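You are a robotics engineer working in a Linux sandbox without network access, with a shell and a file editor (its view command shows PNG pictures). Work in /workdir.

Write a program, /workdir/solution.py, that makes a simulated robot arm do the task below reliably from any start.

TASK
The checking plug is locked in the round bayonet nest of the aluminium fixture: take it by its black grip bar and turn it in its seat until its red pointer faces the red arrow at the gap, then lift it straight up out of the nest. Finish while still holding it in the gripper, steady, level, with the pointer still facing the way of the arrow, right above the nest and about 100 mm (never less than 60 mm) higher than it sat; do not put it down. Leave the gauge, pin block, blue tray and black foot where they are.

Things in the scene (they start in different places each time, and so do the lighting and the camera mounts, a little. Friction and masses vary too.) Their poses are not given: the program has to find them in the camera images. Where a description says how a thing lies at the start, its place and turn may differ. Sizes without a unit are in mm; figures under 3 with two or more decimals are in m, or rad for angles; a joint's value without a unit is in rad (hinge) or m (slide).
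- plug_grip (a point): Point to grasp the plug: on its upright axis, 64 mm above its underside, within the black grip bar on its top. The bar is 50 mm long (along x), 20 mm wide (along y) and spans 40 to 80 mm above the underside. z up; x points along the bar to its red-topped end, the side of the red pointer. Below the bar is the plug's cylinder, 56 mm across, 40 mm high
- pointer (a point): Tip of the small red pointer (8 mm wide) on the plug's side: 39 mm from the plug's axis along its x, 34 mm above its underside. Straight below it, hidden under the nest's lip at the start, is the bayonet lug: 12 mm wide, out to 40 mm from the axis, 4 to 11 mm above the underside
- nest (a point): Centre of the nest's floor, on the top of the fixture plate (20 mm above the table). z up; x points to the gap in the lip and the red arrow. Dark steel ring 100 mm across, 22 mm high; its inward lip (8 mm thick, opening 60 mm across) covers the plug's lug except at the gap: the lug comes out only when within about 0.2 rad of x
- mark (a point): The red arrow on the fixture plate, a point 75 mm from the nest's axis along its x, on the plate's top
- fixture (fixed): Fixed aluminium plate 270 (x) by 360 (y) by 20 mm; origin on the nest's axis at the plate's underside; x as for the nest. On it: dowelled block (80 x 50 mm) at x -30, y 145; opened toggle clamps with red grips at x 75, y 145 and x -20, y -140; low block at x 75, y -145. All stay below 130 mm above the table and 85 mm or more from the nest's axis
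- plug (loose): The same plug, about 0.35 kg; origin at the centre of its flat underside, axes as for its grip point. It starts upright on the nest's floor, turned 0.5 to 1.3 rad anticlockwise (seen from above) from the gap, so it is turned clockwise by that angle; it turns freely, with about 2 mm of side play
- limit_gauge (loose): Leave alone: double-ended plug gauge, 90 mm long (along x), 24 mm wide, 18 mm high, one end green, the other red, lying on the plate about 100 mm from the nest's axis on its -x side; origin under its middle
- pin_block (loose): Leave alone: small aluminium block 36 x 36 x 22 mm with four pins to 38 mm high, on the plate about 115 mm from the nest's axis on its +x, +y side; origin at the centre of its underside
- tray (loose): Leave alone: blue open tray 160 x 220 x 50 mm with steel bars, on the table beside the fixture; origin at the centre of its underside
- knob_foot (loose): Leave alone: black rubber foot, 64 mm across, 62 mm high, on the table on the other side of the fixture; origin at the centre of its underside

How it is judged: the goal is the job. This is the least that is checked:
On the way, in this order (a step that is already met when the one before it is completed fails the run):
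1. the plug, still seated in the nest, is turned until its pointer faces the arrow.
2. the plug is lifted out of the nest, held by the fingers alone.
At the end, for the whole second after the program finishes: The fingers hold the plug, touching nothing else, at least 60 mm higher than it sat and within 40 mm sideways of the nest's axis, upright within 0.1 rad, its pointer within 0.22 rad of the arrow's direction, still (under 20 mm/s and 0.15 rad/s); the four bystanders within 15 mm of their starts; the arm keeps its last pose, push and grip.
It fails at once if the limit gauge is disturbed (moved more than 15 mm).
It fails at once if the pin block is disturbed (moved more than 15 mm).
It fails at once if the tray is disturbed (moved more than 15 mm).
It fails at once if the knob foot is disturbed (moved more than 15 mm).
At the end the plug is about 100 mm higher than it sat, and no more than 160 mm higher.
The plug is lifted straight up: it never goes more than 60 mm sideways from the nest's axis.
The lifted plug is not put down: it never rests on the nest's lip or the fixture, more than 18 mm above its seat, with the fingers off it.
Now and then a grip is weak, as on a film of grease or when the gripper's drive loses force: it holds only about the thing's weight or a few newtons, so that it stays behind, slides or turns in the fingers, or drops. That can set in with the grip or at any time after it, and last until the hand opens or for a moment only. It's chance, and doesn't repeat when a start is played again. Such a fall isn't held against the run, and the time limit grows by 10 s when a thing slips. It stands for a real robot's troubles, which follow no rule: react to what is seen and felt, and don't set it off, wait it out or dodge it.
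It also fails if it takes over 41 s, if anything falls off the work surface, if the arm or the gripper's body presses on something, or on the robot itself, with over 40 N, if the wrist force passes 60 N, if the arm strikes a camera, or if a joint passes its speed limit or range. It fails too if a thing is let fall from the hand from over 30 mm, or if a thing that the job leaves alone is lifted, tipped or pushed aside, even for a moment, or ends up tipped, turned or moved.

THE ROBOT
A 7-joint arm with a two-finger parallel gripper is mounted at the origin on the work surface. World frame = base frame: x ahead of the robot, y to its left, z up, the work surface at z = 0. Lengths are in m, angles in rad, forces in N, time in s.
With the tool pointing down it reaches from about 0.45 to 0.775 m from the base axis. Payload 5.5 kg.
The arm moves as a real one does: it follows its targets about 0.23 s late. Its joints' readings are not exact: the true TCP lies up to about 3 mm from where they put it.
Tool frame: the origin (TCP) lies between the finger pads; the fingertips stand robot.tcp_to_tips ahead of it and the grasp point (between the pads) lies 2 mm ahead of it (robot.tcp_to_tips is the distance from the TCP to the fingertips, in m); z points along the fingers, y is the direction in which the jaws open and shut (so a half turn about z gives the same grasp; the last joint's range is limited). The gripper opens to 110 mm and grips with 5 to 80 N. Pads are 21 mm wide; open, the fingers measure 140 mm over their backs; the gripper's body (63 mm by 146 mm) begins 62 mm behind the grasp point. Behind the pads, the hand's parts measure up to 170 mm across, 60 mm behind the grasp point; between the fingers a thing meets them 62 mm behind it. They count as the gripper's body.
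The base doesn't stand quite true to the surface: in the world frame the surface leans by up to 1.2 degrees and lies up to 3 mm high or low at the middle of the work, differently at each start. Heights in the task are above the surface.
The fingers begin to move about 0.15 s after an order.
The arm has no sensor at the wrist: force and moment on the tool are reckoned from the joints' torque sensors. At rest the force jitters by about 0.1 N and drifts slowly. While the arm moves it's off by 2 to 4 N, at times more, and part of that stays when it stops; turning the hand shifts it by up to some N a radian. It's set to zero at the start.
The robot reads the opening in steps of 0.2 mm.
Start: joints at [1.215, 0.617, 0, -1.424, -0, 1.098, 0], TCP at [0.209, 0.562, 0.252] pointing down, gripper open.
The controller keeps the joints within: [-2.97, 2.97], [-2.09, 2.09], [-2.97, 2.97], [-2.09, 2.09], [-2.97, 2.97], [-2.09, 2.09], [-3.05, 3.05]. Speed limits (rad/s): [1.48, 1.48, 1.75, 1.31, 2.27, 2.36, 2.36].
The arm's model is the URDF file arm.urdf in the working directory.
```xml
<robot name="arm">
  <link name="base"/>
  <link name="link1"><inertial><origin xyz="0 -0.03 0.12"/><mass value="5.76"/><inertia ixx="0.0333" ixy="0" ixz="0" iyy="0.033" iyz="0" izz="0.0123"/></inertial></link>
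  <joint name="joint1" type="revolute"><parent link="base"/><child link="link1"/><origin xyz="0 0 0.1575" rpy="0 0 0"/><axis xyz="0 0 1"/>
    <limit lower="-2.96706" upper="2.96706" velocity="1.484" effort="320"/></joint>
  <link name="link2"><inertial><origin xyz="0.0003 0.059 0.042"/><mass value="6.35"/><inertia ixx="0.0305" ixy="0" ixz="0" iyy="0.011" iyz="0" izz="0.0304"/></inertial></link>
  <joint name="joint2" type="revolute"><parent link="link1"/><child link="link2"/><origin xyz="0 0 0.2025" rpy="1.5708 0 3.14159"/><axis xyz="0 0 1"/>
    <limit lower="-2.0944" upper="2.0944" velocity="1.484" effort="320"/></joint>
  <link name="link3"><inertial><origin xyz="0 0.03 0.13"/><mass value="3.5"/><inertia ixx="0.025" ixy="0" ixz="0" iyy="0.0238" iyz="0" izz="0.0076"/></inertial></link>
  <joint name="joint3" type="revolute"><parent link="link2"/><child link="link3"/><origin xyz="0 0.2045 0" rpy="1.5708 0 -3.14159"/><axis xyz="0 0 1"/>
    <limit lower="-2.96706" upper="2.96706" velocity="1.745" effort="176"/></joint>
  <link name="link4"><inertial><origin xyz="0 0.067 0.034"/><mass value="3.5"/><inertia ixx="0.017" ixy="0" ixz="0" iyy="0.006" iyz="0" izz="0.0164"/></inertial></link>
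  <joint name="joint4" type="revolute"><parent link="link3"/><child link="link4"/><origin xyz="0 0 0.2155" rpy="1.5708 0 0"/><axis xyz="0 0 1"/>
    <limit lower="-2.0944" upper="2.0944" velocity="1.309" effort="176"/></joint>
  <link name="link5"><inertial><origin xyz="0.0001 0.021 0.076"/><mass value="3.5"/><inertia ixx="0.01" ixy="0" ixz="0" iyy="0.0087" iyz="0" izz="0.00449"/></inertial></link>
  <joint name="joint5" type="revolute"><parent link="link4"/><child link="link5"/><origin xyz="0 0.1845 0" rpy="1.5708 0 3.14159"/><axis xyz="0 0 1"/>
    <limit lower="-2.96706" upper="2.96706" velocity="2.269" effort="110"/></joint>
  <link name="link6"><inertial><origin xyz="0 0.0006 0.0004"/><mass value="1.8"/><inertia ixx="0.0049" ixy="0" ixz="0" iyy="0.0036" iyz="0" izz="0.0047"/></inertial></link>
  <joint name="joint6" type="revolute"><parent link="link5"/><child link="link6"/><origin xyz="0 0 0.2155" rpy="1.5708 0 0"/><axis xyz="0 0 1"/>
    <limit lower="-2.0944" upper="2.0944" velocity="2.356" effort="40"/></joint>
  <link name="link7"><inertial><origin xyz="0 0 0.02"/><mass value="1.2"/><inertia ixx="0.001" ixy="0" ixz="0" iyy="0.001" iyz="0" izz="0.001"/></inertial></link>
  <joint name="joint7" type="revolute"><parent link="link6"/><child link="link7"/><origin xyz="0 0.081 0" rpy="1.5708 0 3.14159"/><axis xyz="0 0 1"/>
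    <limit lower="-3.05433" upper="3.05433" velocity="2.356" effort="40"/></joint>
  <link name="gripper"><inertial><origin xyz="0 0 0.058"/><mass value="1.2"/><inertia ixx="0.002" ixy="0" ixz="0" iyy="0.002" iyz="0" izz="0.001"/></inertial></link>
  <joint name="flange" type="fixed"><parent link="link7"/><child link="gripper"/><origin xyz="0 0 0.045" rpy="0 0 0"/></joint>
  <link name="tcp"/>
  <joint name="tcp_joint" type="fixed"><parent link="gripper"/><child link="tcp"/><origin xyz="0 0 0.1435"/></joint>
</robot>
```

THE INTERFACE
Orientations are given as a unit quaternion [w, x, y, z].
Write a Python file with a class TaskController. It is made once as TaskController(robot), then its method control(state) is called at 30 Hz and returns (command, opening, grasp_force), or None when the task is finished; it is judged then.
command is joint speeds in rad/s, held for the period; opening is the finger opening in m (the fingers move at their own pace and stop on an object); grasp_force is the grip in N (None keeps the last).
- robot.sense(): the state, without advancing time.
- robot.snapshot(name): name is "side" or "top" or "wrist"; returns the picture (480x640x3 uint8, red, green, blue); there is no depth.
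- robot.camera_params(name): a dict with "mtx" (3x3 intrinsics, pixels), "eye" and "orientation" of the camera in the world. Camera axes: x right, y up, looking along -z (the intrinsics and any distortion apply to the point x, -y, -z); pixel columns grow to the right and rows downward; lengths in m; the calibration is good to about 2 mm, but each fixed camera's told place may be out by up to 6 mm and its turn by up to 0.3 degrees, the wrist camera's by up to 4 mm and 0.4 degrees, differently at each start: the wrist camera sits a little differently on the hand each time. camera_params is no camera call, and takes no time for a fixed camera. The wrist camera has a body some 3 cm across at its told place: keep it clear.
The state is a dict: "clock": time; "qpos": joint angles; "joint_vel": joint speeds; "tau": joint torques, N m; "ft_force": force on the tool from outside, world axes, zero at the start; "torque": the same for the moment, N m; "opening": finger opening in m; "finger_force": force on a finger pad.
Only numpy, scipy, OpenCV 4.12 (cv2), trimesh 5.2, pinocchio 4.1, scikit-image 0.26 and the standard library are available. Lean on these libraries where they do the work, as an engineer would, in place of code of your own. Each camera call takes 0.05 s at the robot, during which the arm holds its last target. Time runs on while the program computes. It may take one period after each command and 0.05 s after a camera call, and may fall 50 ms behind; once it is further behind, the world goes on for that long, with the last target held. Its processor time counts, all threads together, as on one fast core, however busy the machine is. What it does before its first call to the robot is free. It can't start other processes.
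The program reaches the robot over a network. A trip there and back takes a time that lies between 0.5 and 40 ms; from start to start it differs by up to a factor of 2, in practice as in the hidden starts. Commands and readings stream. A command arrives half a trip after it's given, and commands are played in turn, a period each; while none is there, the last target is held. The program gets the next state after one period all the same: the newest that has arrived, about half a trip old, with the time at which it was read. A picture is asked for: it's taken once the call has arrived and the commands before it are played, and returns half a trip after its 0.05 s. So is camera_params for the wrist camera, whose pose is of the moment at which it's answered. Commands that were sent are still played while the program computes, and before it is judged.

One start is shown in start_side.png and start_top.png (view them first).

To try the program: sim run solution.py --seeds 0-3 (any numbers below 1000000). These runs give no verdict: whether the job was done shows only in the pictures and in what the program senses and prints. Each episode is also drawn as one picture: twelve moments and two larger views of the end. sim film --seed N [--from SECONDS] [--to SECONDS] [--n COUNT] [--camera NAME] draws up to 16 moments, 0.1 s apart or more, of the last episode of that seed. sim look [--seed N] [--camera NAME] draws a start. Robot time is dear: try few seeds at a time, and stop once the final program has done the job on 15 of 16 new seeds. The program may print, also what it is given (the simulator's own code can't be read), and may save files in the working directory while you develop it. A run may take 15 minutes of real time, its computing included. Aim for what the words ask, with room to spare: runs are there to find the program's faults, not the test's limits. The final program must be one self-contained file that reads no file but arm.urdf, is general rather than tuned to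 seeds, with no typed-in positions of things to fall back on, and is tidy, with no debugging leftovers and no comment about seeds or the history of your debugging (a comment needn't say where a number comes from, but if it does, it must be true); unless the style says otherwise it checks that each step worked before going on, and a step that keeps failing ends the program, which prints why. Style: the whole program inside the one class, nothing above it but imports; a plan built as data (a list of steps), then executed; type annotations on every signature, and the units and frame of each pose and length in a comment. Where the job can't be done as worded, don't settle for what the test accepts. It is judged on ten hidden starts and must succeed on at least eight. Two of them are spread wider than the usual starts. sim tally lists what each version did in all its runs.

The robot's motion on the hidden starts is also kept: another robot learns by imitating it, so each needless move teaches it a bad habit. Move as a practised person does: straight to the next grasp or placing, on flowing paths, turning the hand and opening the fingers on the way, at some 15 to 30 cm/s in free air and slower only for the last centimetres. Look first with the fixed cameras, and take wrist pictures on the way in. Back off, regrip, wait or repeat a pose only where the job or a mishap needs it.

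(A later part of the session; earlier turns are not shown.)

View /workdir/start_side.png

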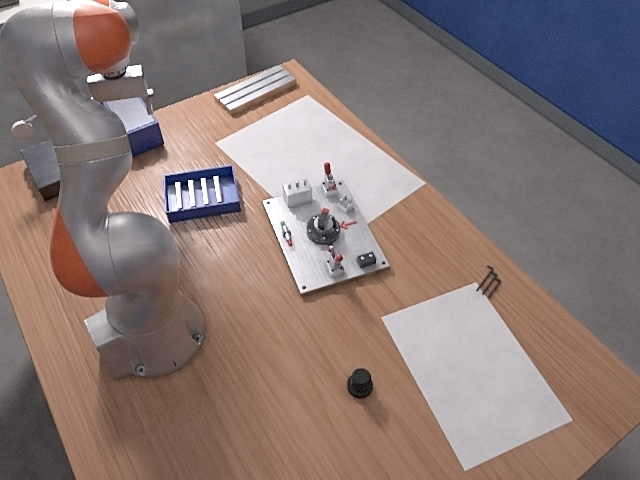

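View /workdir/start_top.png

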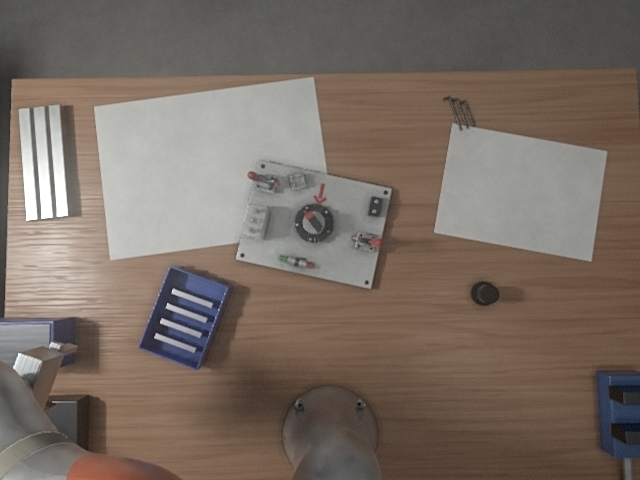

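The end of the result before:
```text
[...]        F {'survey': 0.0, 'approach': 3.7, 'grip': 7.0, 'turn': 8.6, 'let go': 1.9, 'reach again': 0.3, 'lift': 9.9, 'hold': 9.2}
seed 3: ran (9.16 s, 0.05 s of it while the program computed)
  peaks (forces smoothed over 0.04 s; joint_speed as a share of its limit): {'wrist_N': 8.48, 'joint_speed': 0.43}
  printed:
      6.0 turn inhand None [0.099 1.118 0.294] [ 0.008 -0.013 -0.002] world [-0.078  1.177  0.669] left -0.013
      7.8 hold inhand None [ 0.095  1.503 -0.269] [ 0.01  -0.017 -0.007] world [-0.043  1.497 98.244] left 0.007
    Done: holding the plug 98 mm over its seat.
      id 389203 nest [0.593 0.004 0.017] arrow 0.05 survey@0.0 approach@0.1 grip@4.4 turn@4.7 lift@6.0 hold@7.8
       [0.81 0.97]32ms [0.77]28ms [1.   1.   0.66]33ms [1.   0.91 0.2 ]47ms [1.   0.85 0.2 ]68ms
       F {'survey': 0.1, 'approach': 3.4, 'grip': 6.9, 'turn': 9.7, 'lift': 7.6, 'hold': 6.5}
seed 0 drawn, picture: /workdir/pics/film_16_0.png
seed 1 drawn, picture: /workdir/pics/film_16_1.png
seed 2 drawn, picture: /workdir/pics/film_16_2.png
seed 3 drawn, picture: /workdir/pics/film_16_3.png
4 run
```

```bash
cd /workdir; cat > dev/show.py <<'E'
import pickle,sys,numpy as np
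np.set_printoptions(precision=1,suppress=True,linewidth=170,floatmode='fixed')
L,P=pickle.load(open(f'dev/run{sys.argv[1]}.pkl','rb'));a,b=map(float,sys.argv[2:4]);k=int(sys.argv[4]) if len(sys.argv)>4 else 1
for n,st,ref,act,z,op in L[::k]:
    if a<=st['clock']<=b: print(f"{st['clock']:.2f} {n:8s}",ref[:4]*1e3,act[:4]*1e3,st['ft_force']-z,f"op {op*1e3:.0f} {st['opening']*1e3:.1f} ff {st['finger_force']:.1f}")
E
python3 dev/show.py 396401 4.2 7.6; python3 dev/show.py 407259 3 9 2; python3 - <<'E'
import pickle,cv2,numpy as np
P=pickle.load(open('dev/run396401.pkl','rb'))[1];Q=pickle.load(open('dev/run407259.pkl','rb'))[1];T=pickle.load(open('dev/run409803.pkl','rb'))[1]
cv2.imwrite('dev/w.png',np.vstack([np.hstack([P[i][2] for i in (3,5,6)]),np.hstack([Q[3][2],Q[4][2],T[0][2]])])[...,::-1])
im=cv2.GaussianBlur(T[1][2],(5,5),1);print(im[175:205,280:292].reshape(-1,3)[np.argsort(-(im[175:205,280:292,0].astype(int)-im[175:205,280:292,1]).ravel())[:60:5]])
E
```

View /workdir/dev/w.png

View /workdir/pics/film_16_0.png

```text
4.22 approach [583.4 -60.4  81.4 249.7] [586.0 -60.3  99.2 253.0] [-1.5 -1.0  1.4] op 50 50.1 ff 0.0
4.26 approach [583.4 -60.4  81.2 249.7] [585.4 -60.3  95.8 252.2] [-0.6 -1.5  0.8] op 50 50.1 ff 0.0
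4.29 approach [583.4 -60.4  81.2 249.7] [584.9 -60.3  92.8 251.6] [-0.4 -1.3  0.7] op 50 50.1 ff 0.0
4.33 approach [583.4 -60.4  81.2 249.7] [584.5 -60.4  90.3 251.1] [ 0.4 -1.6  0.3] op 50 50.1 ff 0.0
4.36 approach [583.4 -60.4  81.2 249.7] [584.2 -60.3  88.2 250.8] [ 0.3 -1.3  1.0] op 50 50.1 ff 0.0
4.39 approach [583.4 -60.4  81.2 249.7] [584.0 -60.4  86.6 250.5] [ 0.9 -1.4  1.5] op 50 50.1 ff 0.0
4.42 approach [583.4 -60.4  81.2 249.7] [583.8 -60.4  85.2 250.3] [ 0.8 -1.0  1.7] op 50 50.1 ff 0.0
4.46 grip     [583.4 -60.4  81.2 249.7] [583.7 -60.4  84.3 250.1] [0.0 0.0 0.0] op 0 50.1 ff 0.0
4.49 grip     [583.4 -60.4  81.2 249.7] [583.6 -60.4  83.5 250.0] [-0.0  0.2 -0.3] op 0 50.1 ff 0.0
4.53 grip     [583.4 -60.4  81.2 249.7] [583.5 -60.4  82.9 249.9] [-0.6  0.0  0.3] op 0 50.1 ff 0.0
4.56 grip     [583.4 -60.4  81.2 249.7] [583.5 -60.4  82.5 249.9] [-0.3  0.1  0.7] op 0 50.1 ff 0.0
4.59 grip     [583.4 -60.4  81.2 249.7] [583.5 -60.4  82.1 249.8] [-0.5  0.2  0.7] op 0 50.1 ff 0.0
4.62 grip     [583.4 -60.4  81.2 249.7] [583.4 -60.4  81.9 249.7] [-0.4  0.0  0.6] op 0 50.1 ff 0.0
4.66 grip     [583.4 -60.4  81.2 249.7] [583.4 -60.4  81.7 249.7] [-0.4 -0.1  0.7] op 0 45.2 ff 0.0
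4.69 grip     [583.4 -60.4  81.2 249.7] [583.4 -60.4  81.6 249.7] [-0.4 -0.2  0.9] op 0 35.7 ff 0.0
4.72 grip     [583.4 -60.4  81.2 249.7] [583.4 -60.4  81.5 249.7] [-0.2 -0.2  0.7] op 0 24.0 ff 0.0
4.76 grip     [583.4 -60.4  81.2 249.7] [583.4 -60.4  81.5 249.7] [0.0 0.3 6.9] op 0 20.0 ff 30.0
4.79 grip     [583.4 -60.4  81.3 249.7] [583.4 -60.4  81.5 249.7] [-1.4 -0.3  6.9] op 0 20.0 ff 30.0
4.83 turn     [583.4 -60.4  81.3 249.6] [583.5 -60.4  81.5 249.7] [-1.4 -0.3  7.6] op 0 20.0 ff 30.0
4.86 turn     [583.4 -60.4  81.3 248.6] [583.5 -60.4  81.5 249.6] [-1.5 -0.4  8.1] op 0 20.0 ff 30.0
4.89 turn     [583.4 -60.4  81.4 246.1] [583.5 -60.4  81.5 249.7] [-1.6 -0.4  8.4] op 0 20.0 ff 30.0
4.92 turn     [583.4 -60.4  81.4 241.3] [583.5 -60.4  81.5 249.6] [-1.7 -0.4  8.5] op 0 20.0 ff 30.0
4.96 let go   [583.4 -60.4  81.4 241.3] [583.4 -60.4  81.4 249.6] [-0.3 -0.1  1.9] op 50 20.0 ff 14.3
4.99 let go   [583.4 -60.4  81.4 241.3] [583.4 -60.4  81.4 249.5] [-0.2 -0.2  1.4] op 50 20.0 ff 10.3
5.03 let go   [583.4 -60.4  81.4 241.3] [583.4 -60.4  81.4 249.1] [-0.0 -0.2  1.2] op 50 20.0 ff 9.5
5.06 let go   [583.4 -60.4  81.4 241.3] [583.4 -60.4  81.3 248.1] [-0.3 -0.2  1.1] op 50 20.0 ff 9.3
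5.09 let go   [583.4 -60.4  81.4 241.3] [583.4 -60.4  81.3 246.9] [-0.2 -0.2  0.8] op 50 20.0 ff 9.3
5.12 let go   [583.4 -60.4  81.4 241.3] [583.4 -60.4  81.4 245.8] [-0.3 -0.2  0.5] op 50 20.0 ff 9.3
5.16 let go   [583.4 -60.4  81.4 241.3] [583.4 -60.4  81.3 244.8] [-0.1 -0.2  0.5] op 50 24.8 ff 0.0
5.19 let go   [583.4 -60.4  81.4 241.3] [583.4 -60.4  81.4 244.0] [-0.1 -0.2  0.6] op 50 34.1 ff 0.0
5.22 let go   [583.4 -60.4  81.4 241.3] [583.4 -60.4  81.4 243.4] [-0.3 -0.3  0.5] op 50 42.2 ff 0.0
5.26 let go   [583.4 -60.4  81.4 241.3] [583.4 -60.4  81.4 242.9] [-0.3 -0.3  0.6] op 50 46.0 ff 0.0
5.29 reach again [583.3 -60.4  81.4 242.0] [583.4 -60.4  81.4 242.5] [0.0 0.0 0.0] op 50 48.1 ff 0.0
5.44 reach again [583.1 -60.4  81.4 245.7] [583.4 -60.4  81.4 241.6] [-0.2  0.1  0.1] op 50 49.9 ff 0.0
5.47 reach again [582.7 -60.4  81.3 251.9] [583.4 -60.4  81.4 241.5] [-0.1 -0.0  0.2] op 50 49.9 ff 0.0
5.51 reach again [582.4 -60.3  81.2 257.2] [583.4 -60.4  81.4 241.5] [-0.2 -0.0  0.2] op 50 49.9 ff 0.0
5.54 reach again [582.3 -60.3  81.2 259.1] [583.4 -60.4  81.4 241.6] [-0.2 -0.0  0.1] op 50 49.9 ff 0.0
5.58 reach again [582.3 -60.3  81.2 259.2] [583.3 -60.4  81.4 242.1] [-0.2  0.1  0.3] op 50 50.1 ff 0.0
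5.61 grip     [582.3 -60.3  81.2 259.2] [583.3 -60.4  81.4 243.2] [0.0 0.0 0.0] op 0 50.1 ff 0.0
5.64 grip     [582.3 -60.3  81.2 259.2] [583.2 -60.4  81.4 245.2] [-0.1  0.1  0.2] op 0 50.1 ff 0.0
5.67 grip     [582.3 -60.3  81.2 259.2] [583.0 -60.4  81.3 247.6] [ 0.0 -0.2  0.1] op 0 50.1 ff 0.0
5.71 grip     [582.3 -60.3  81.2 259.2] [582.8 -60.4  81.3 249.9] [ 0.0 -0.5  0.2] op 0 50.1 ff 0.0
5.74 grip     [582.3 -60.3  81.2 259.2] [582.7 -60.4  81.3 251.9] [ 0.0 -0.5  0.1] op 0 50.1 ff 0.0
5.78 grip     [582.3 -60.3  81.2 259.2] [582.6 -60.4  81.3 253.5] [-0.0 -0.6  0.2] op 0 50.1 ff 0.0
5.81 grip     [582.3 -60.3  81.2 259.2] [582.5 -60.3  81.3 254.9] [-0.2 -0.5  0.2] op 0 45.2 ff 0.0
5.84 grip     [582.3 -60.3  81.2 259.2] [582.5 -60.4  81.3 255.9] [-0.2 -0.6  0.3] op 0 35.7 ff 0.0
5.88 grip     [582.3 -60.3  81.2 259.2] [582.4 -60.4  81.3 256.7] [-0.2 -0.6  0.3] op 0 24.0 ff 0.0
5.91 grip     [582.3 -60.3  81.2 259.2] [582.5 -60.4  81.3 257.3] [1.5 0.5 2.7] op 0 20.0 ff 30.0
5.94 grip     [582.3 -60.3  81.2 259.2] [582.5 -60.3  81.3 257.7] [-0.1 -0.2  2.1] op 0 20.0 ff 30.0
5.97 turn     [582.3 -60.3  81.2 259.0] [582.4 -60.3  81.3 258.1] [ 0.2 -0.2  2.0] op 0 20.0 ff 30.0
6.01 turn     [582.3 -60.3  81.2 258.1] [582.4 -60.3  81.3 258.3] [ 0.3 -0.2  1.9] op 0 20.0 ff 30.0
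6.04 turn     [582.3 -60.3  81.2 255.6] [582.4 -60.3  81.3 258.5] [ 0.4 -0.1  1.8] op 0 20.0 ff 30.0
6.08 turn     [582.3 -60.3  81.2 250.9] [582.4 -60.3  81.3 258.7] [ 0.4 -0.2  1.9] op 0 20.0 ff 30.0
6.11 let go   [582.3 -60.3  81.2 250.9] [582.4 -60.3  81.3 258.8] [ 0.2 -0.4  1.4] op 50 20.0 ff 14.7
6.14 let go   [582.3 -60.3  81.2 250.9] [582.4 -60.3  81.3 258.7] [ 0.2 -0.4  1.0] op 50 20.0 ff 10.7
6.17 let go   [582.3 -60.3  81.2 250.9] [582.4 -60.4  81.3 258.3] [ 0.2 -0.4  1.0] op 50 20.0 ff 9.9
6.21 let go   [582.3 -60.3  81.2 250.9] [582.4 -60.4  81.3 257.4] [ 0.1 -0.5  0.9] op 50 20.0 ff 9.8
6.24 let go   [582.3 -60.3  81.2 250.9] [582.4 -60.4  81.3 256.3] [ 0.3 -0.6  0.8] op 50 20.0 ff 9.7
6.28 let go   [582.3 -60.3  81.2 250.9] [582.3 -60.4  81.3 255.2] [ 0.3 -0.8  0.5] op 50 20.0 ff 9.7
6.31 let go   [582.3 -60.3  81.2 250.9] [582.3 -60.4  81.2 254.3] [ 0.1 -0.8 -0.1] op 50 24.8 ff 0.0
6.34 let go   [582.3 -60.3  81.2 250.9] [582.3 -60.4  81.2 253.5] [ 0.2 -0.8 -0.2] op 50 34.1 ff 0.0
6.38 let go   [582.3 -60.3  81.2 250.9] [582.3 -60.4  81.2 252.9] [ 0.1 -0.7 -0.2] op 50 42.2 ff 0.0
6.41 let go   [582.3 -60.3  81.2 250.9] [582.3 -60.4  81.2 252.4] [ 0.1 -0.8 -0.2] op 50 46.0 ff 0.0
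6.44 reach again [582.3 -60.3  81.2 251.5] [582.3 -60.4  81.2 252.0] [0.0 0.0 0.0] op 50 48.1 ff 0.0
6.54 reach again [582.3 -60.3  81.2 255.0] [582.3 -60.4  81.2 251.3] [-0.1 -0.1 -0.1] op 50 49.7 ff 0.0
6.58 reach again [582.3 -60.2  81.2 260.8] [582.3 -60.4  81.2 251.1] [-0.2 -0.1 -0.2] op 50 49.9 ff 0.0
6.61 reach again [582.3 -60.1  81.2 265.6] [582.3 -60.4  81.2 251.1] [-0.2 -0.0 -0.2] op 50 49.9 ff 0.0
6.64 reach again [582.3 -60.1  81.2 267.1] [582.3 -60.4  81.2 251.2] [-0.2  0.0 -0.1] op 50 49.9 ff 0.0
6.67 reach again [582.3 -60.1  81.2 267.2] [582.3 -60.3  81.2 251.6] [-0.2 -0.0 -0.2] op 50 49.9 ff 0.0
6.71 grip     [582.3 -60.1  81.2 267.2] [582.3 -60.3  81.2 252.7] [0.0 0.0 0.0] op 0 50.1 ff 0.0
6.74 grip     [582.3 -60.1  81.2 267.2] [582.3 -60.3  81.2 254.6] [0.1 0.2 0.1] op 0 50.1 ff 0.0
6.78 grip     [582.3 -60.1  81.2 267.2] [582.3 -60.2  81.2 256.7] [0.2 0.1 0.0] op 0 50.1 ff 0.0
6.81 grip     [582.3 -60.1  81.2 267.2] [582.3 -60.2  81.2 258.9] [ 0.3 -0.0  0.1] op 0 50.1 ff 0.0
6.84 grip     [582.3 -60.1  81.2 267.2] [582.3 -60.2  81.2 260.6] [0.2 0.0 0.1] op 0 50.1 ff 0.0
6.88 grip     [582.3 -60.1  81.2 267.2] [582.3 -60.2  81.2 262.1] [0.2 0.2 0.3] op 0 50.1 ff 0.0
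6.91 grip     [582.3 -60.1  81.2 267.2] [582.3 -60.1  81.2 263.3] [ 0.1  0.2 -0.0] op 0 45.2 ff 0.0
6.94 grip     [582.3 -60.1  81.2 267.2] [582.3 -60.1  81.2 264.2] [0.0 0.3 0.0] op 0 35.7 ff 0.0
6.97 grip     [582.3 -60.1  81.2 267.2] [582.4 -60.1  81.2 265.0] [-0.0  0.2  0.1] op 0 24.0 ff 0.0
7.01 grip     [582.3 -60.1  81.2 267.2] [582.4 -60.1  81.3 265.5] [1.5 1.0 3.1] op 0 20.0 ff 29.9
7.04 grip     [582.3 -60.1  81.2 267.2] [582.4 -60.1  81.3 265.9] [-0.2  0.1  2.3] op 0 20.0 ff 29.9
7.08 turn     [582.3 -60.1  81.2 267.0] [582.4 -60.1  81.3 266.2] [-0.1  0.1  2.1] op 0 20.0 ff 29.9
7.11 turn     [582.3 -60.1  81.2 266.1] [582.4 -60.1  81.3 266.5] [-0.1  0.0  2.3] op 0 20.0 ff 29.9
7.14 turn     [582.3 -60.1  81.2 263.6] [582.4 -60.1  81.3 266.6] [-0.0  0.1  2.2] op 0 20.0 ff 29.9
7.17 turn     [582.4 -60.1  81.2 258.9] [582.4 -60.1  81.3 266.8] [-0.1  0.1  2.3] op 0 20.0 ff 29.9
7.21 turn     [582.4 -60.1  81.2 251.3] [582.4 -60.1  81.3 266.8] [0.0 0.1 2.1] op 0 20.0 ff 30.0
7.24 turn     [582.4 -60.1  81.2 240.4] [582.4 -60.1  81.3 266.7] [-0.1  0.1  2.1] op 0 20.0 ff 30.0
7.28 turn     [582.4 -60.2  81.2 225.9] [582.4 -60.1  81.3 266.4] [-0.2  0.0  2.3] op 0 20.0 ff 30.0
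7.31 turn     [582.4 -60.2  81.2 207.6] [582.4 -60.1  81.3 265.4] [-0.5 -0.0  2.4] op 0 20.0 ff 30.0
7.34 turn     [582.4 -60.2  81.2 185.4] [582.4 -60.1  81.3 263.5] [-1.1  0.2  2.4] op 0 20.0 ff 30.0
7.38 turn     [582.5 -60.3  81.2 159.7] [582.4 -60.1  81.3 260.2] [-1.4  0.4  3.0] op 0 20.0 ff 30.0
7.41 turn     [582.5 -60.3  81.2 130.6] [582.3 -60.1  81.3 255.0] [-1.9  0.2  3.5] op 0 20.0 ff 30.0
7.44 turn     [582.5 -60.4  81.2  98.6] [582.3 -60.2  81.3 247.7] [-2.2  0.2  3.4] op 0 20.0 ff 30.0
7.47 turn     [582.6 -60.5  81.2  64.4] [582.3 -60.2  81.3 237.8] [-2.9  0.4  3.3] op 0 20.0 ff 30.0
7.51 turn     [582.6 -60.5  81.2  28.7] [582.3 -60.2  81.3 225.1] [-3.2  0.3  2.8] op 0 20.0 ff 30.0
7.54 turn     [582.6 -60.6  81.2  -7.8] [582.3 -60.2  81.3 209.4] [-3.4 -0.3  2.8] op 0 20.0 ff 30.0
7.58 turn     [582.7 -60.7  81.2 -44.4] [582.3 -60.2  81.3 190.8] [-3.4  0.1  3.0] op 0 20.0 ff 30.0
3.03 approach [540.5 -89.1 217.0 735.2] [506.0 -18.3 220.9 786.6] [ 2.8  0.7 -0.9] op 50 50.1 ff 0.0
3.10 approach [ 547.5 -102.9  215.8  724.9] [514.5 -34.9 220.0 774.3] [ 2.3  0.4 -0.6] op 50 50.1 ff 0.0
3.17 approach [ 553.1 -113.9  213.7  716.9] [522.9 -51.5 219.2 762.1] [ 2.7 -0.1 -1.1] op 50 50.1 ff 0.0
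3.23 approach [ 556.9 -121.4  209.9  711.4] [531.0 -67.6 218.3 750.2] [ 2.7 -0.7  0.1] op 50 50.1 ff 0.0
3.30 approach [ 559.0 -125.6  204.4  708.3] [538.6 -82.7 217.2 739.1] [ 1.8 -0.6 -1.0] op 50 50.1 ff 0.0
3.37 approach [ 559.9 -127.2  197.2  707.0] [545.1 -95.9 215.5 729.4] [ 2.0 -2.6 -0.1] op 50 50.1 ff 0.0
3.43 approach [ 560.0 -127.5  188.6  706.9] [ 550.3 -106.7  212.9  721.6] [ 1.8 -1.6 -0.2] op 50 50.1 ff 0.0
3.50 approach [ 560.0 -127.5  179.2  706.9] [ 554.1 -114.8  209.0  715.8] [ 1.7 -0.3  1.3] op 50 50.1 ff 0.0
3.57 approach [ 560.0 -127.5  169.6  706.9] [ 556.7 -120.1  203.6  711.9] [ 1.9 -1.2  1.1] op 50 50.1 ff 0.0
3.63 approach [ 560.0 -127.5  160.1  706.9] [ 558.2 -123.4  196.8  709.6] [ 2.8 -2.3  0.1] op 50 50.1 ff 0.0
3.70 approach [ 560.0 -127.5  150.5  706.9] [ 559.1 -125.3  189.0  708.3] [ 2.6 -1.1  0.6] op 50 50.1 ff 0.0
3.84 approach [ 560.0 -127.5  140.9  707.0] [ 559.9 -126.9  170.2  707.3] [ 2.5 -1.8  0.3] op 50 50.1 ff 0.0
3.91 approach [ 559.7 -127.6  131.3  709.2] [ 560.0 -127.2  162.5  707.1] [ 2.7 -1.2 -0.4] op 50 50.1 ff 0.0
3.98 approach [ 558.6 -128.1  121.6  716.2] [ 560.0 -127.4  156.1  707.0] [ 2.2 -1.0  1.1] op 50 50.1 ff 0.0
4.04 approach [ 556.9 -128.8  112.0  727.7] [ 560.1 -127.5  149.1  707.2] [ 2.2 -0.1  1.6] op 50 50.1 ff 0.0
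4.11 approach [ 555.0 -129.6  103.1  740.2] [ 559.9 -127.6  141.1  708.8] [ 3.1 -0.8  1.2] op 50 50.1 ff 0.0
4.17 approach [ 553.6 -130.2   95.7  749.7] [ 559.3 -127.9  132.4  712.8] [ 3.0 -0.4  0.8] op 50 50.1 ff 0.0
4.24 approach [ 552.9 -130.5   90.4  754.2] [ 558.3 -128.3  123.4  719.8] [ 3.9 -1.6  1.1] op 50 50.1 ff 0.0
4.31 approach [ 552.8 -130.6   87.0  754.9] [ 557.0 -128.9  114.5  728.6] [ 3.3 -1.2 -1.1] op 50 50.1 ff 0.0
4.38 approach [ 552.8 -130.6   85.4  754.9] [ 555.6 -129.5  106.4  737.2] [ 1.8 -1.2 -0.9] op 50 50.1 ff 0.0
4.44 approach [ 552.8 -130.6   85.0  754.9] [ 554.6 -129.9   99.5  744.0] [ 2.7 -1.3 -0.8] op 50 50.1 ff 0.0
4.51 approach [ 552.8 -130.6   85.0  754.9] [ 553.8 -130.2   94.2  748.6] [ 2.6 -1.6  0.4] op 50 50.1 ff 0.0
4.58 approach [ 552.8 -130.6   85.0  754.9] [ 553.3 -130.4   90.4  751.3] [ 2.6 -1.2  0.1] op 50 50.1 ff 0.0
4.64 grip     [ 552.8 -130.6   85.0  754.9] [ 553.1 -130.5   88.1  752.9] [0.0 0.0 0.0] op 0 50.1 ff 0.0
4.71 grip     [ 552.8 -130.6   85.0  754.9] [ 552.9 -130.5   86.7  753.8] [0.2 0.4 0.6] op 0 50.1 ff 0.0
4.78 grip     [ 552.8 -130.6   85.0  754.9] [ 552.9 -130.5   85.9  754.3] [0.2 0.1 0.3] op 0 50.1 ff 0.0
4.84 grip     [ 552.8 -130.6   85.0  754.9] [ 552.9 -130.5   85.5  754.6] [0.2 0.3 0.3] op 0 47.0 ff 0.0
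4.91 grip     [ 552.8 -130.6   85.0  754.9] [ 552.8 -130.5   85.2  754.8] [0.2 0.3 0.2] op 0 27.0 ff 0.0
4.97 grip     [ 552.8 -130.6   85.0  754.9] [ 552.9 -130.6   85.2  754.8] [0.2 0.3 4.0] op 0 20.0 ff 29.9
5.04 turn     [ 552.8 -130.6   85.0  753.8] [ 552.9 -130.6   85.2  754.9] [-0.2  0.3  5.2] op 0 20.0 ff 29.9
5.11 turn     [ 552.8 -130.6   85.0  746.6] [ 552.9 -130.6   85.1  754.9] [-0.3  0.4  5.9] op 0 20.0 ff 29.9
5.17 turn     [ 552.8 -130.6   85.0  728.1] [ 552.9 -130.6   85.1  754.7] [-0.5  0.3  6.3] op 0 20.0 ff 30.0
5.24 turn     [ 552.7 -130.6   85.0  695.3] [ 552.9 -130.6   85.1  753.6] [-0.5  0.2  6.5] op 0 20.0 ff 29.9
5.31 turn     [ 552.7 -130.6   85.1  647.4] [ 552.9 -130.6   85.1  749.0] [-0.5 -0.3  6.3] op 0 20.0 ff 29.9
5.38 turn     [ 552.6 -130.6   85.1  586.3] [ 552.8 -130.7   85.1  737.5] [-1.3 -0.4  6.7] op 0 20.0 ff 29.9
5.44 turn     [ 552.5 -130.6   85.1  516.4] [ 552.8 -130.7   85.2  716.3] [-1.1 -1.8  6.6] op 0 20.0 ff 29.9
5.51 turn     [ 552.4 -130.7   85.1  443.2] [ 552.7 -130.7   85.2  683.4] [-0.7 -1.6  5.5] op 0 20.0 ff 29.9
5.58 turn     [ 552.3 -130.7   85.1  369.9] [ 552.6 -130.7   85.2  638.6] [-0.3 -1.4  5.4] op 0 20.0 ff 29.9
5.64 turn     [ 552.2 -130.7   85.1  296.6] [ 552.5 -130.7   85.2  583.5] [-0.5 -1.4  4.6] op 0 20.0 ff 29.9
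5.71 turn     [ 552.1 -130.7   85.1  223.2] [ 552.4 -130.8   85.2  521.0] [ 1.2 -2.8  4.4] op 0 20.0 ff 29.9
5.78 turn     [ 552.0 -130.8   85.1  149.9] [ 552.3 -130.8   85.2  453.9] [ 0.5 -1.9  4.5] op 0 20.0 ff 29.9
5.84 turn     [ 551.9 -130.8   85.1   76.6] [ 552.2 -130.8   85.2  384.0] [ 1.5 -1.9  4.5] op 0 20.0 ff 29.9
5.91 turn     [ 551.8 -130.8   85.1    3.2] [ 552.1 -130.8   85.2  312.6] [ 1.6 -3.4  5.2] op 0 20.0 ff 29.9
5.97 turn     [ 551.7 -130.8   85.2  -70.1] [ 552.0 -130.8   85.3  240.3] [ 1.7 -3.8  5.7] op 0 20.0 ff 29.9
6.04 turn     [ 551.6 -130.8   85.2 -141.7] [ 551.9 -130.8   85.2  167.6] [ 1.3 -3.4  5.2] op 0 20.0 ff 29.9
6.11 turn     [ 551.5 -130.9   85.2 -206.1] [ 551.8 -130.9   85.2   94.5] [ 1.6 -3.2  4.5] op 0 20.0 ff 29.9
6.17 turn     [ 551.4 -130.9   85.2 -258.4] [ 551.7 -130.9   85.3   21.6] [ 2.3 -4.3  5.7] op 0 20.0 ff 29.9
6.24 turn     [ 551.3 -130.9   85.2 -296.1] [ 551.6 -130.9   85.3  -50.1] [ 2.0 -5.8  5.0] op 0 20.0 ff 29.9
6.31 turn     [ 551.3 -130.9   85.2 -318.9] [ 551.5 -130.9   85.3 -117.7] [ 1.9 -5.0  5.8] op 0 20.0 ff 29.9
6.38 turn     [ 551.3 -130.9   85.2 -329.2] [ 551.4 -131.0   85.3 -178.1] [ 3.1 -5.6  6.0] op 0 20.0 ff 29.9
6.44 turn     [ 551.3 -131.0   85.2 -331.6] [ 551.4 -131.0   85.3 -228.1] [ 2.1 -6.3  6.1] op 0 20.0 ff 29.9
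6.51 turn     [ 551.3 -131.0   85.2 -331.6] [ 551.3 -131.0   85.3 -266.3] [ 1.5 -6.7  6.3] op 0 20.0 ff 29.9
6.58 turn     [ 551.3 -131.0   85.3 -331.6] [ 551.3 -131.0   85.3 -292.8] [ 1.8 -6.5  5.7] op 0 20.0 ff 29.9
6.64 turn     [ 551.3 -131.1   85.3 -331.6] [ 551.2 -131.0   85.3 -309.4] [ 1.7 -6.4  5.4] op 0 20.0 ff 29.9
6.78 lift     [ 551.3 -131.1   85.4 -331.6] [ 551.2 -131.0   85.3 -325.3] [ 1.6 -5.9  4.1] op 0 20.0 ff 29.9
6.85 lift     [ 551.3 -131.1   86.0 -331.6] [ 551.2 -131.1   85.3 -328.1] [ 1.7 -5.6  3.6] op 0 20.0 ff 29.9
6.92 lift     [ 551.3 -131.1   87.6 -331.6] [ 551.2 -131.1   85.3 -329.7] [ 1.6 -5.4  3.3] op 0 20.0 ff 29.9
6.98 lift     [ 551.3 -131.1   90.3 -331.6] [ 551.2 -131.0   85.4 -330.6] [ 2.4 -5.0 -0.8] op 0 20.0 ff 29.9
7.05 lift     [ 551.3 -131.1   94.2 -331.6] [ 551.2 -131.0   85.7 -331.0] [ 3.2 -5.5 -4.6] op 0 20.0 ff 29.9
7.12 lift     [ 551.3 -131.1   98.9 -331.6] [ 551.1 -131.0   86.6 -331.3] [ 3.0 -5.0 -4.8] op 0 20.0 ff 29.9
7.18 lift     [ 551.3 -131.1  104.1 -331.6] [ 551.1 -131.1   88.3 -331.5] [ 3.2 -5.1 -5.3] op 0 20.0 ff 29.9
7.25 lift     [ 551.3 -131.1  109.0 -331.6] [ 551.1 -131.1   91.0 -331.5] [ 3.7 -5.5 -6.9] op 0 20.0 ff 29.9
7.32 lift     [ 551.3 -131.1  113.5 -331.6] [ 551.1 -131.1   94.5 -331.6] [ 3.7 -6.5 -6.5] op 0 20.0 ff 29.9
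7.38 lift     [ 551.3 -131.2  118.0 -331.6] [ 551.2 -131.1   98.7 -331.6] [ 3.7 -6.6 -6.2] op 0 20.0 ff 29.9
7.45 lift     [ 551.3 -131.2  123.0 -331.6] [ 551.2 -131.1  103.2 -331.6] [ 4.1 -7.5 -6.9] op 0 20.0 ff 29.9
7.52 lift     [ 551.3 -131.2  129.1 -331.6] [ 551.2 -131.1  107.7 -331.6] [ 4.6 -6.1 -5.9] op 0 20.0 ff 29.9
7.58 lift     [ 551.3 -131.2  136.4 -331.6] [ 551.2 -131.1  112.3 -331.6] [ 4.6 -5.8 -6.4] op 0 20.0 ff 29.9
7.65 lift     [ 551.3 -131.3  145.1 -331.6] [ 551.2 -131.2  117.1 -331.5] [ 4.5 -5.9 -6.5] op 0 20.0 ff 29.9
7.72 lift     [ 551.3 -131.3  154.5 -331.6] [ 551.2 -131.2  122.5 -331.6] [ 4.3 -5.6 -7.1] op 0 20.0 ff 29.9
7.78 lift     [ 551.3 -131.3  163.7 -331.6] [ 551.2 -131.2  128.8 -331.6] [ 4.3 -4.8 -7.1] op 0 20.0 ff 29.9
7.85 lift     [ 551.3 -131.3  171.6 -331.6] [ 551.2 -131.2  136.1 -331.6] [ 4.4 -6.2 -6.0] op 0 20.0 ff 29.9
7.92 lift     [ 551.3 -131.3  177.7 -331.6] [ 551.3 -131.2  144.2 -331.6] [ 4.3 -5.5 -6.1] op 0 20.0 ff 29.9
7.98 lift     [ 551.3 -131.3  181.6 -331.6] [ 551.3 -131.3  152.6 -331.6] [ 3.2 -6.8 -5.2] op 0 20.0 ff 29.9
8.05 lift     [ 551.3 -131.3  183.6 -331.6] [ 551.4 -131.3  160.8 -331.6] [ 4.2 -5.6 -5.0] op 0 20.0 ff 29.9
8.12 lift     [ 551.3 -131.3  184.1 -331.6] [ 551.4 -131.3  168.0 -331.6] [ 3.8 -6.0 -4.7] op 0 20.0 ff 29.9
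8.18 lift     [ 551.3 -131.4  184.1 -331.6] [ 551.4 -131.3  173.8 -331.6] [ 3.6 -6.4 -4.6] op 0 20.0 ff 29.9
8.25 lift     [ 551.3 -131.4  184.1 -331.6] [ 551.4 -131.3  177.9 -331.6] [ 2.6 -7.1 -4.1] op 0 20.0 ff 29.9
8.32 lift     [ 551.3 -131.4  184.1 -331.6] [ 551.3 -131.3  180.5 -331.6] [ 2.6 -6.7 -4.0] op 0 20.0 ff 29.9
8.38 lift     [ 551.3 -131.5  184.1 -331.6] [ 551.3 -131.3  182.1 -331.6] [ 2.5 -6.9 -4.2] op 0 20.0 ff 29.9
8.45 lift     [ 551.3 -131.5  184.1 -331.6] [ 551.2 -131.4  182.9 -331.6] [ 2.6 -6.7 -4.4] op 0 20.0 ff 29.9
[[168 114 112]
 [166 113 110]
 [155 103 100]
 [169 118 115]
 [153 103  99]
 [161 111 107]
 [155 106 103]
 [151 102  98]
 [156 108 105]
 [144  97  94]
 [168 122 118]
 [162 117 113]]
```

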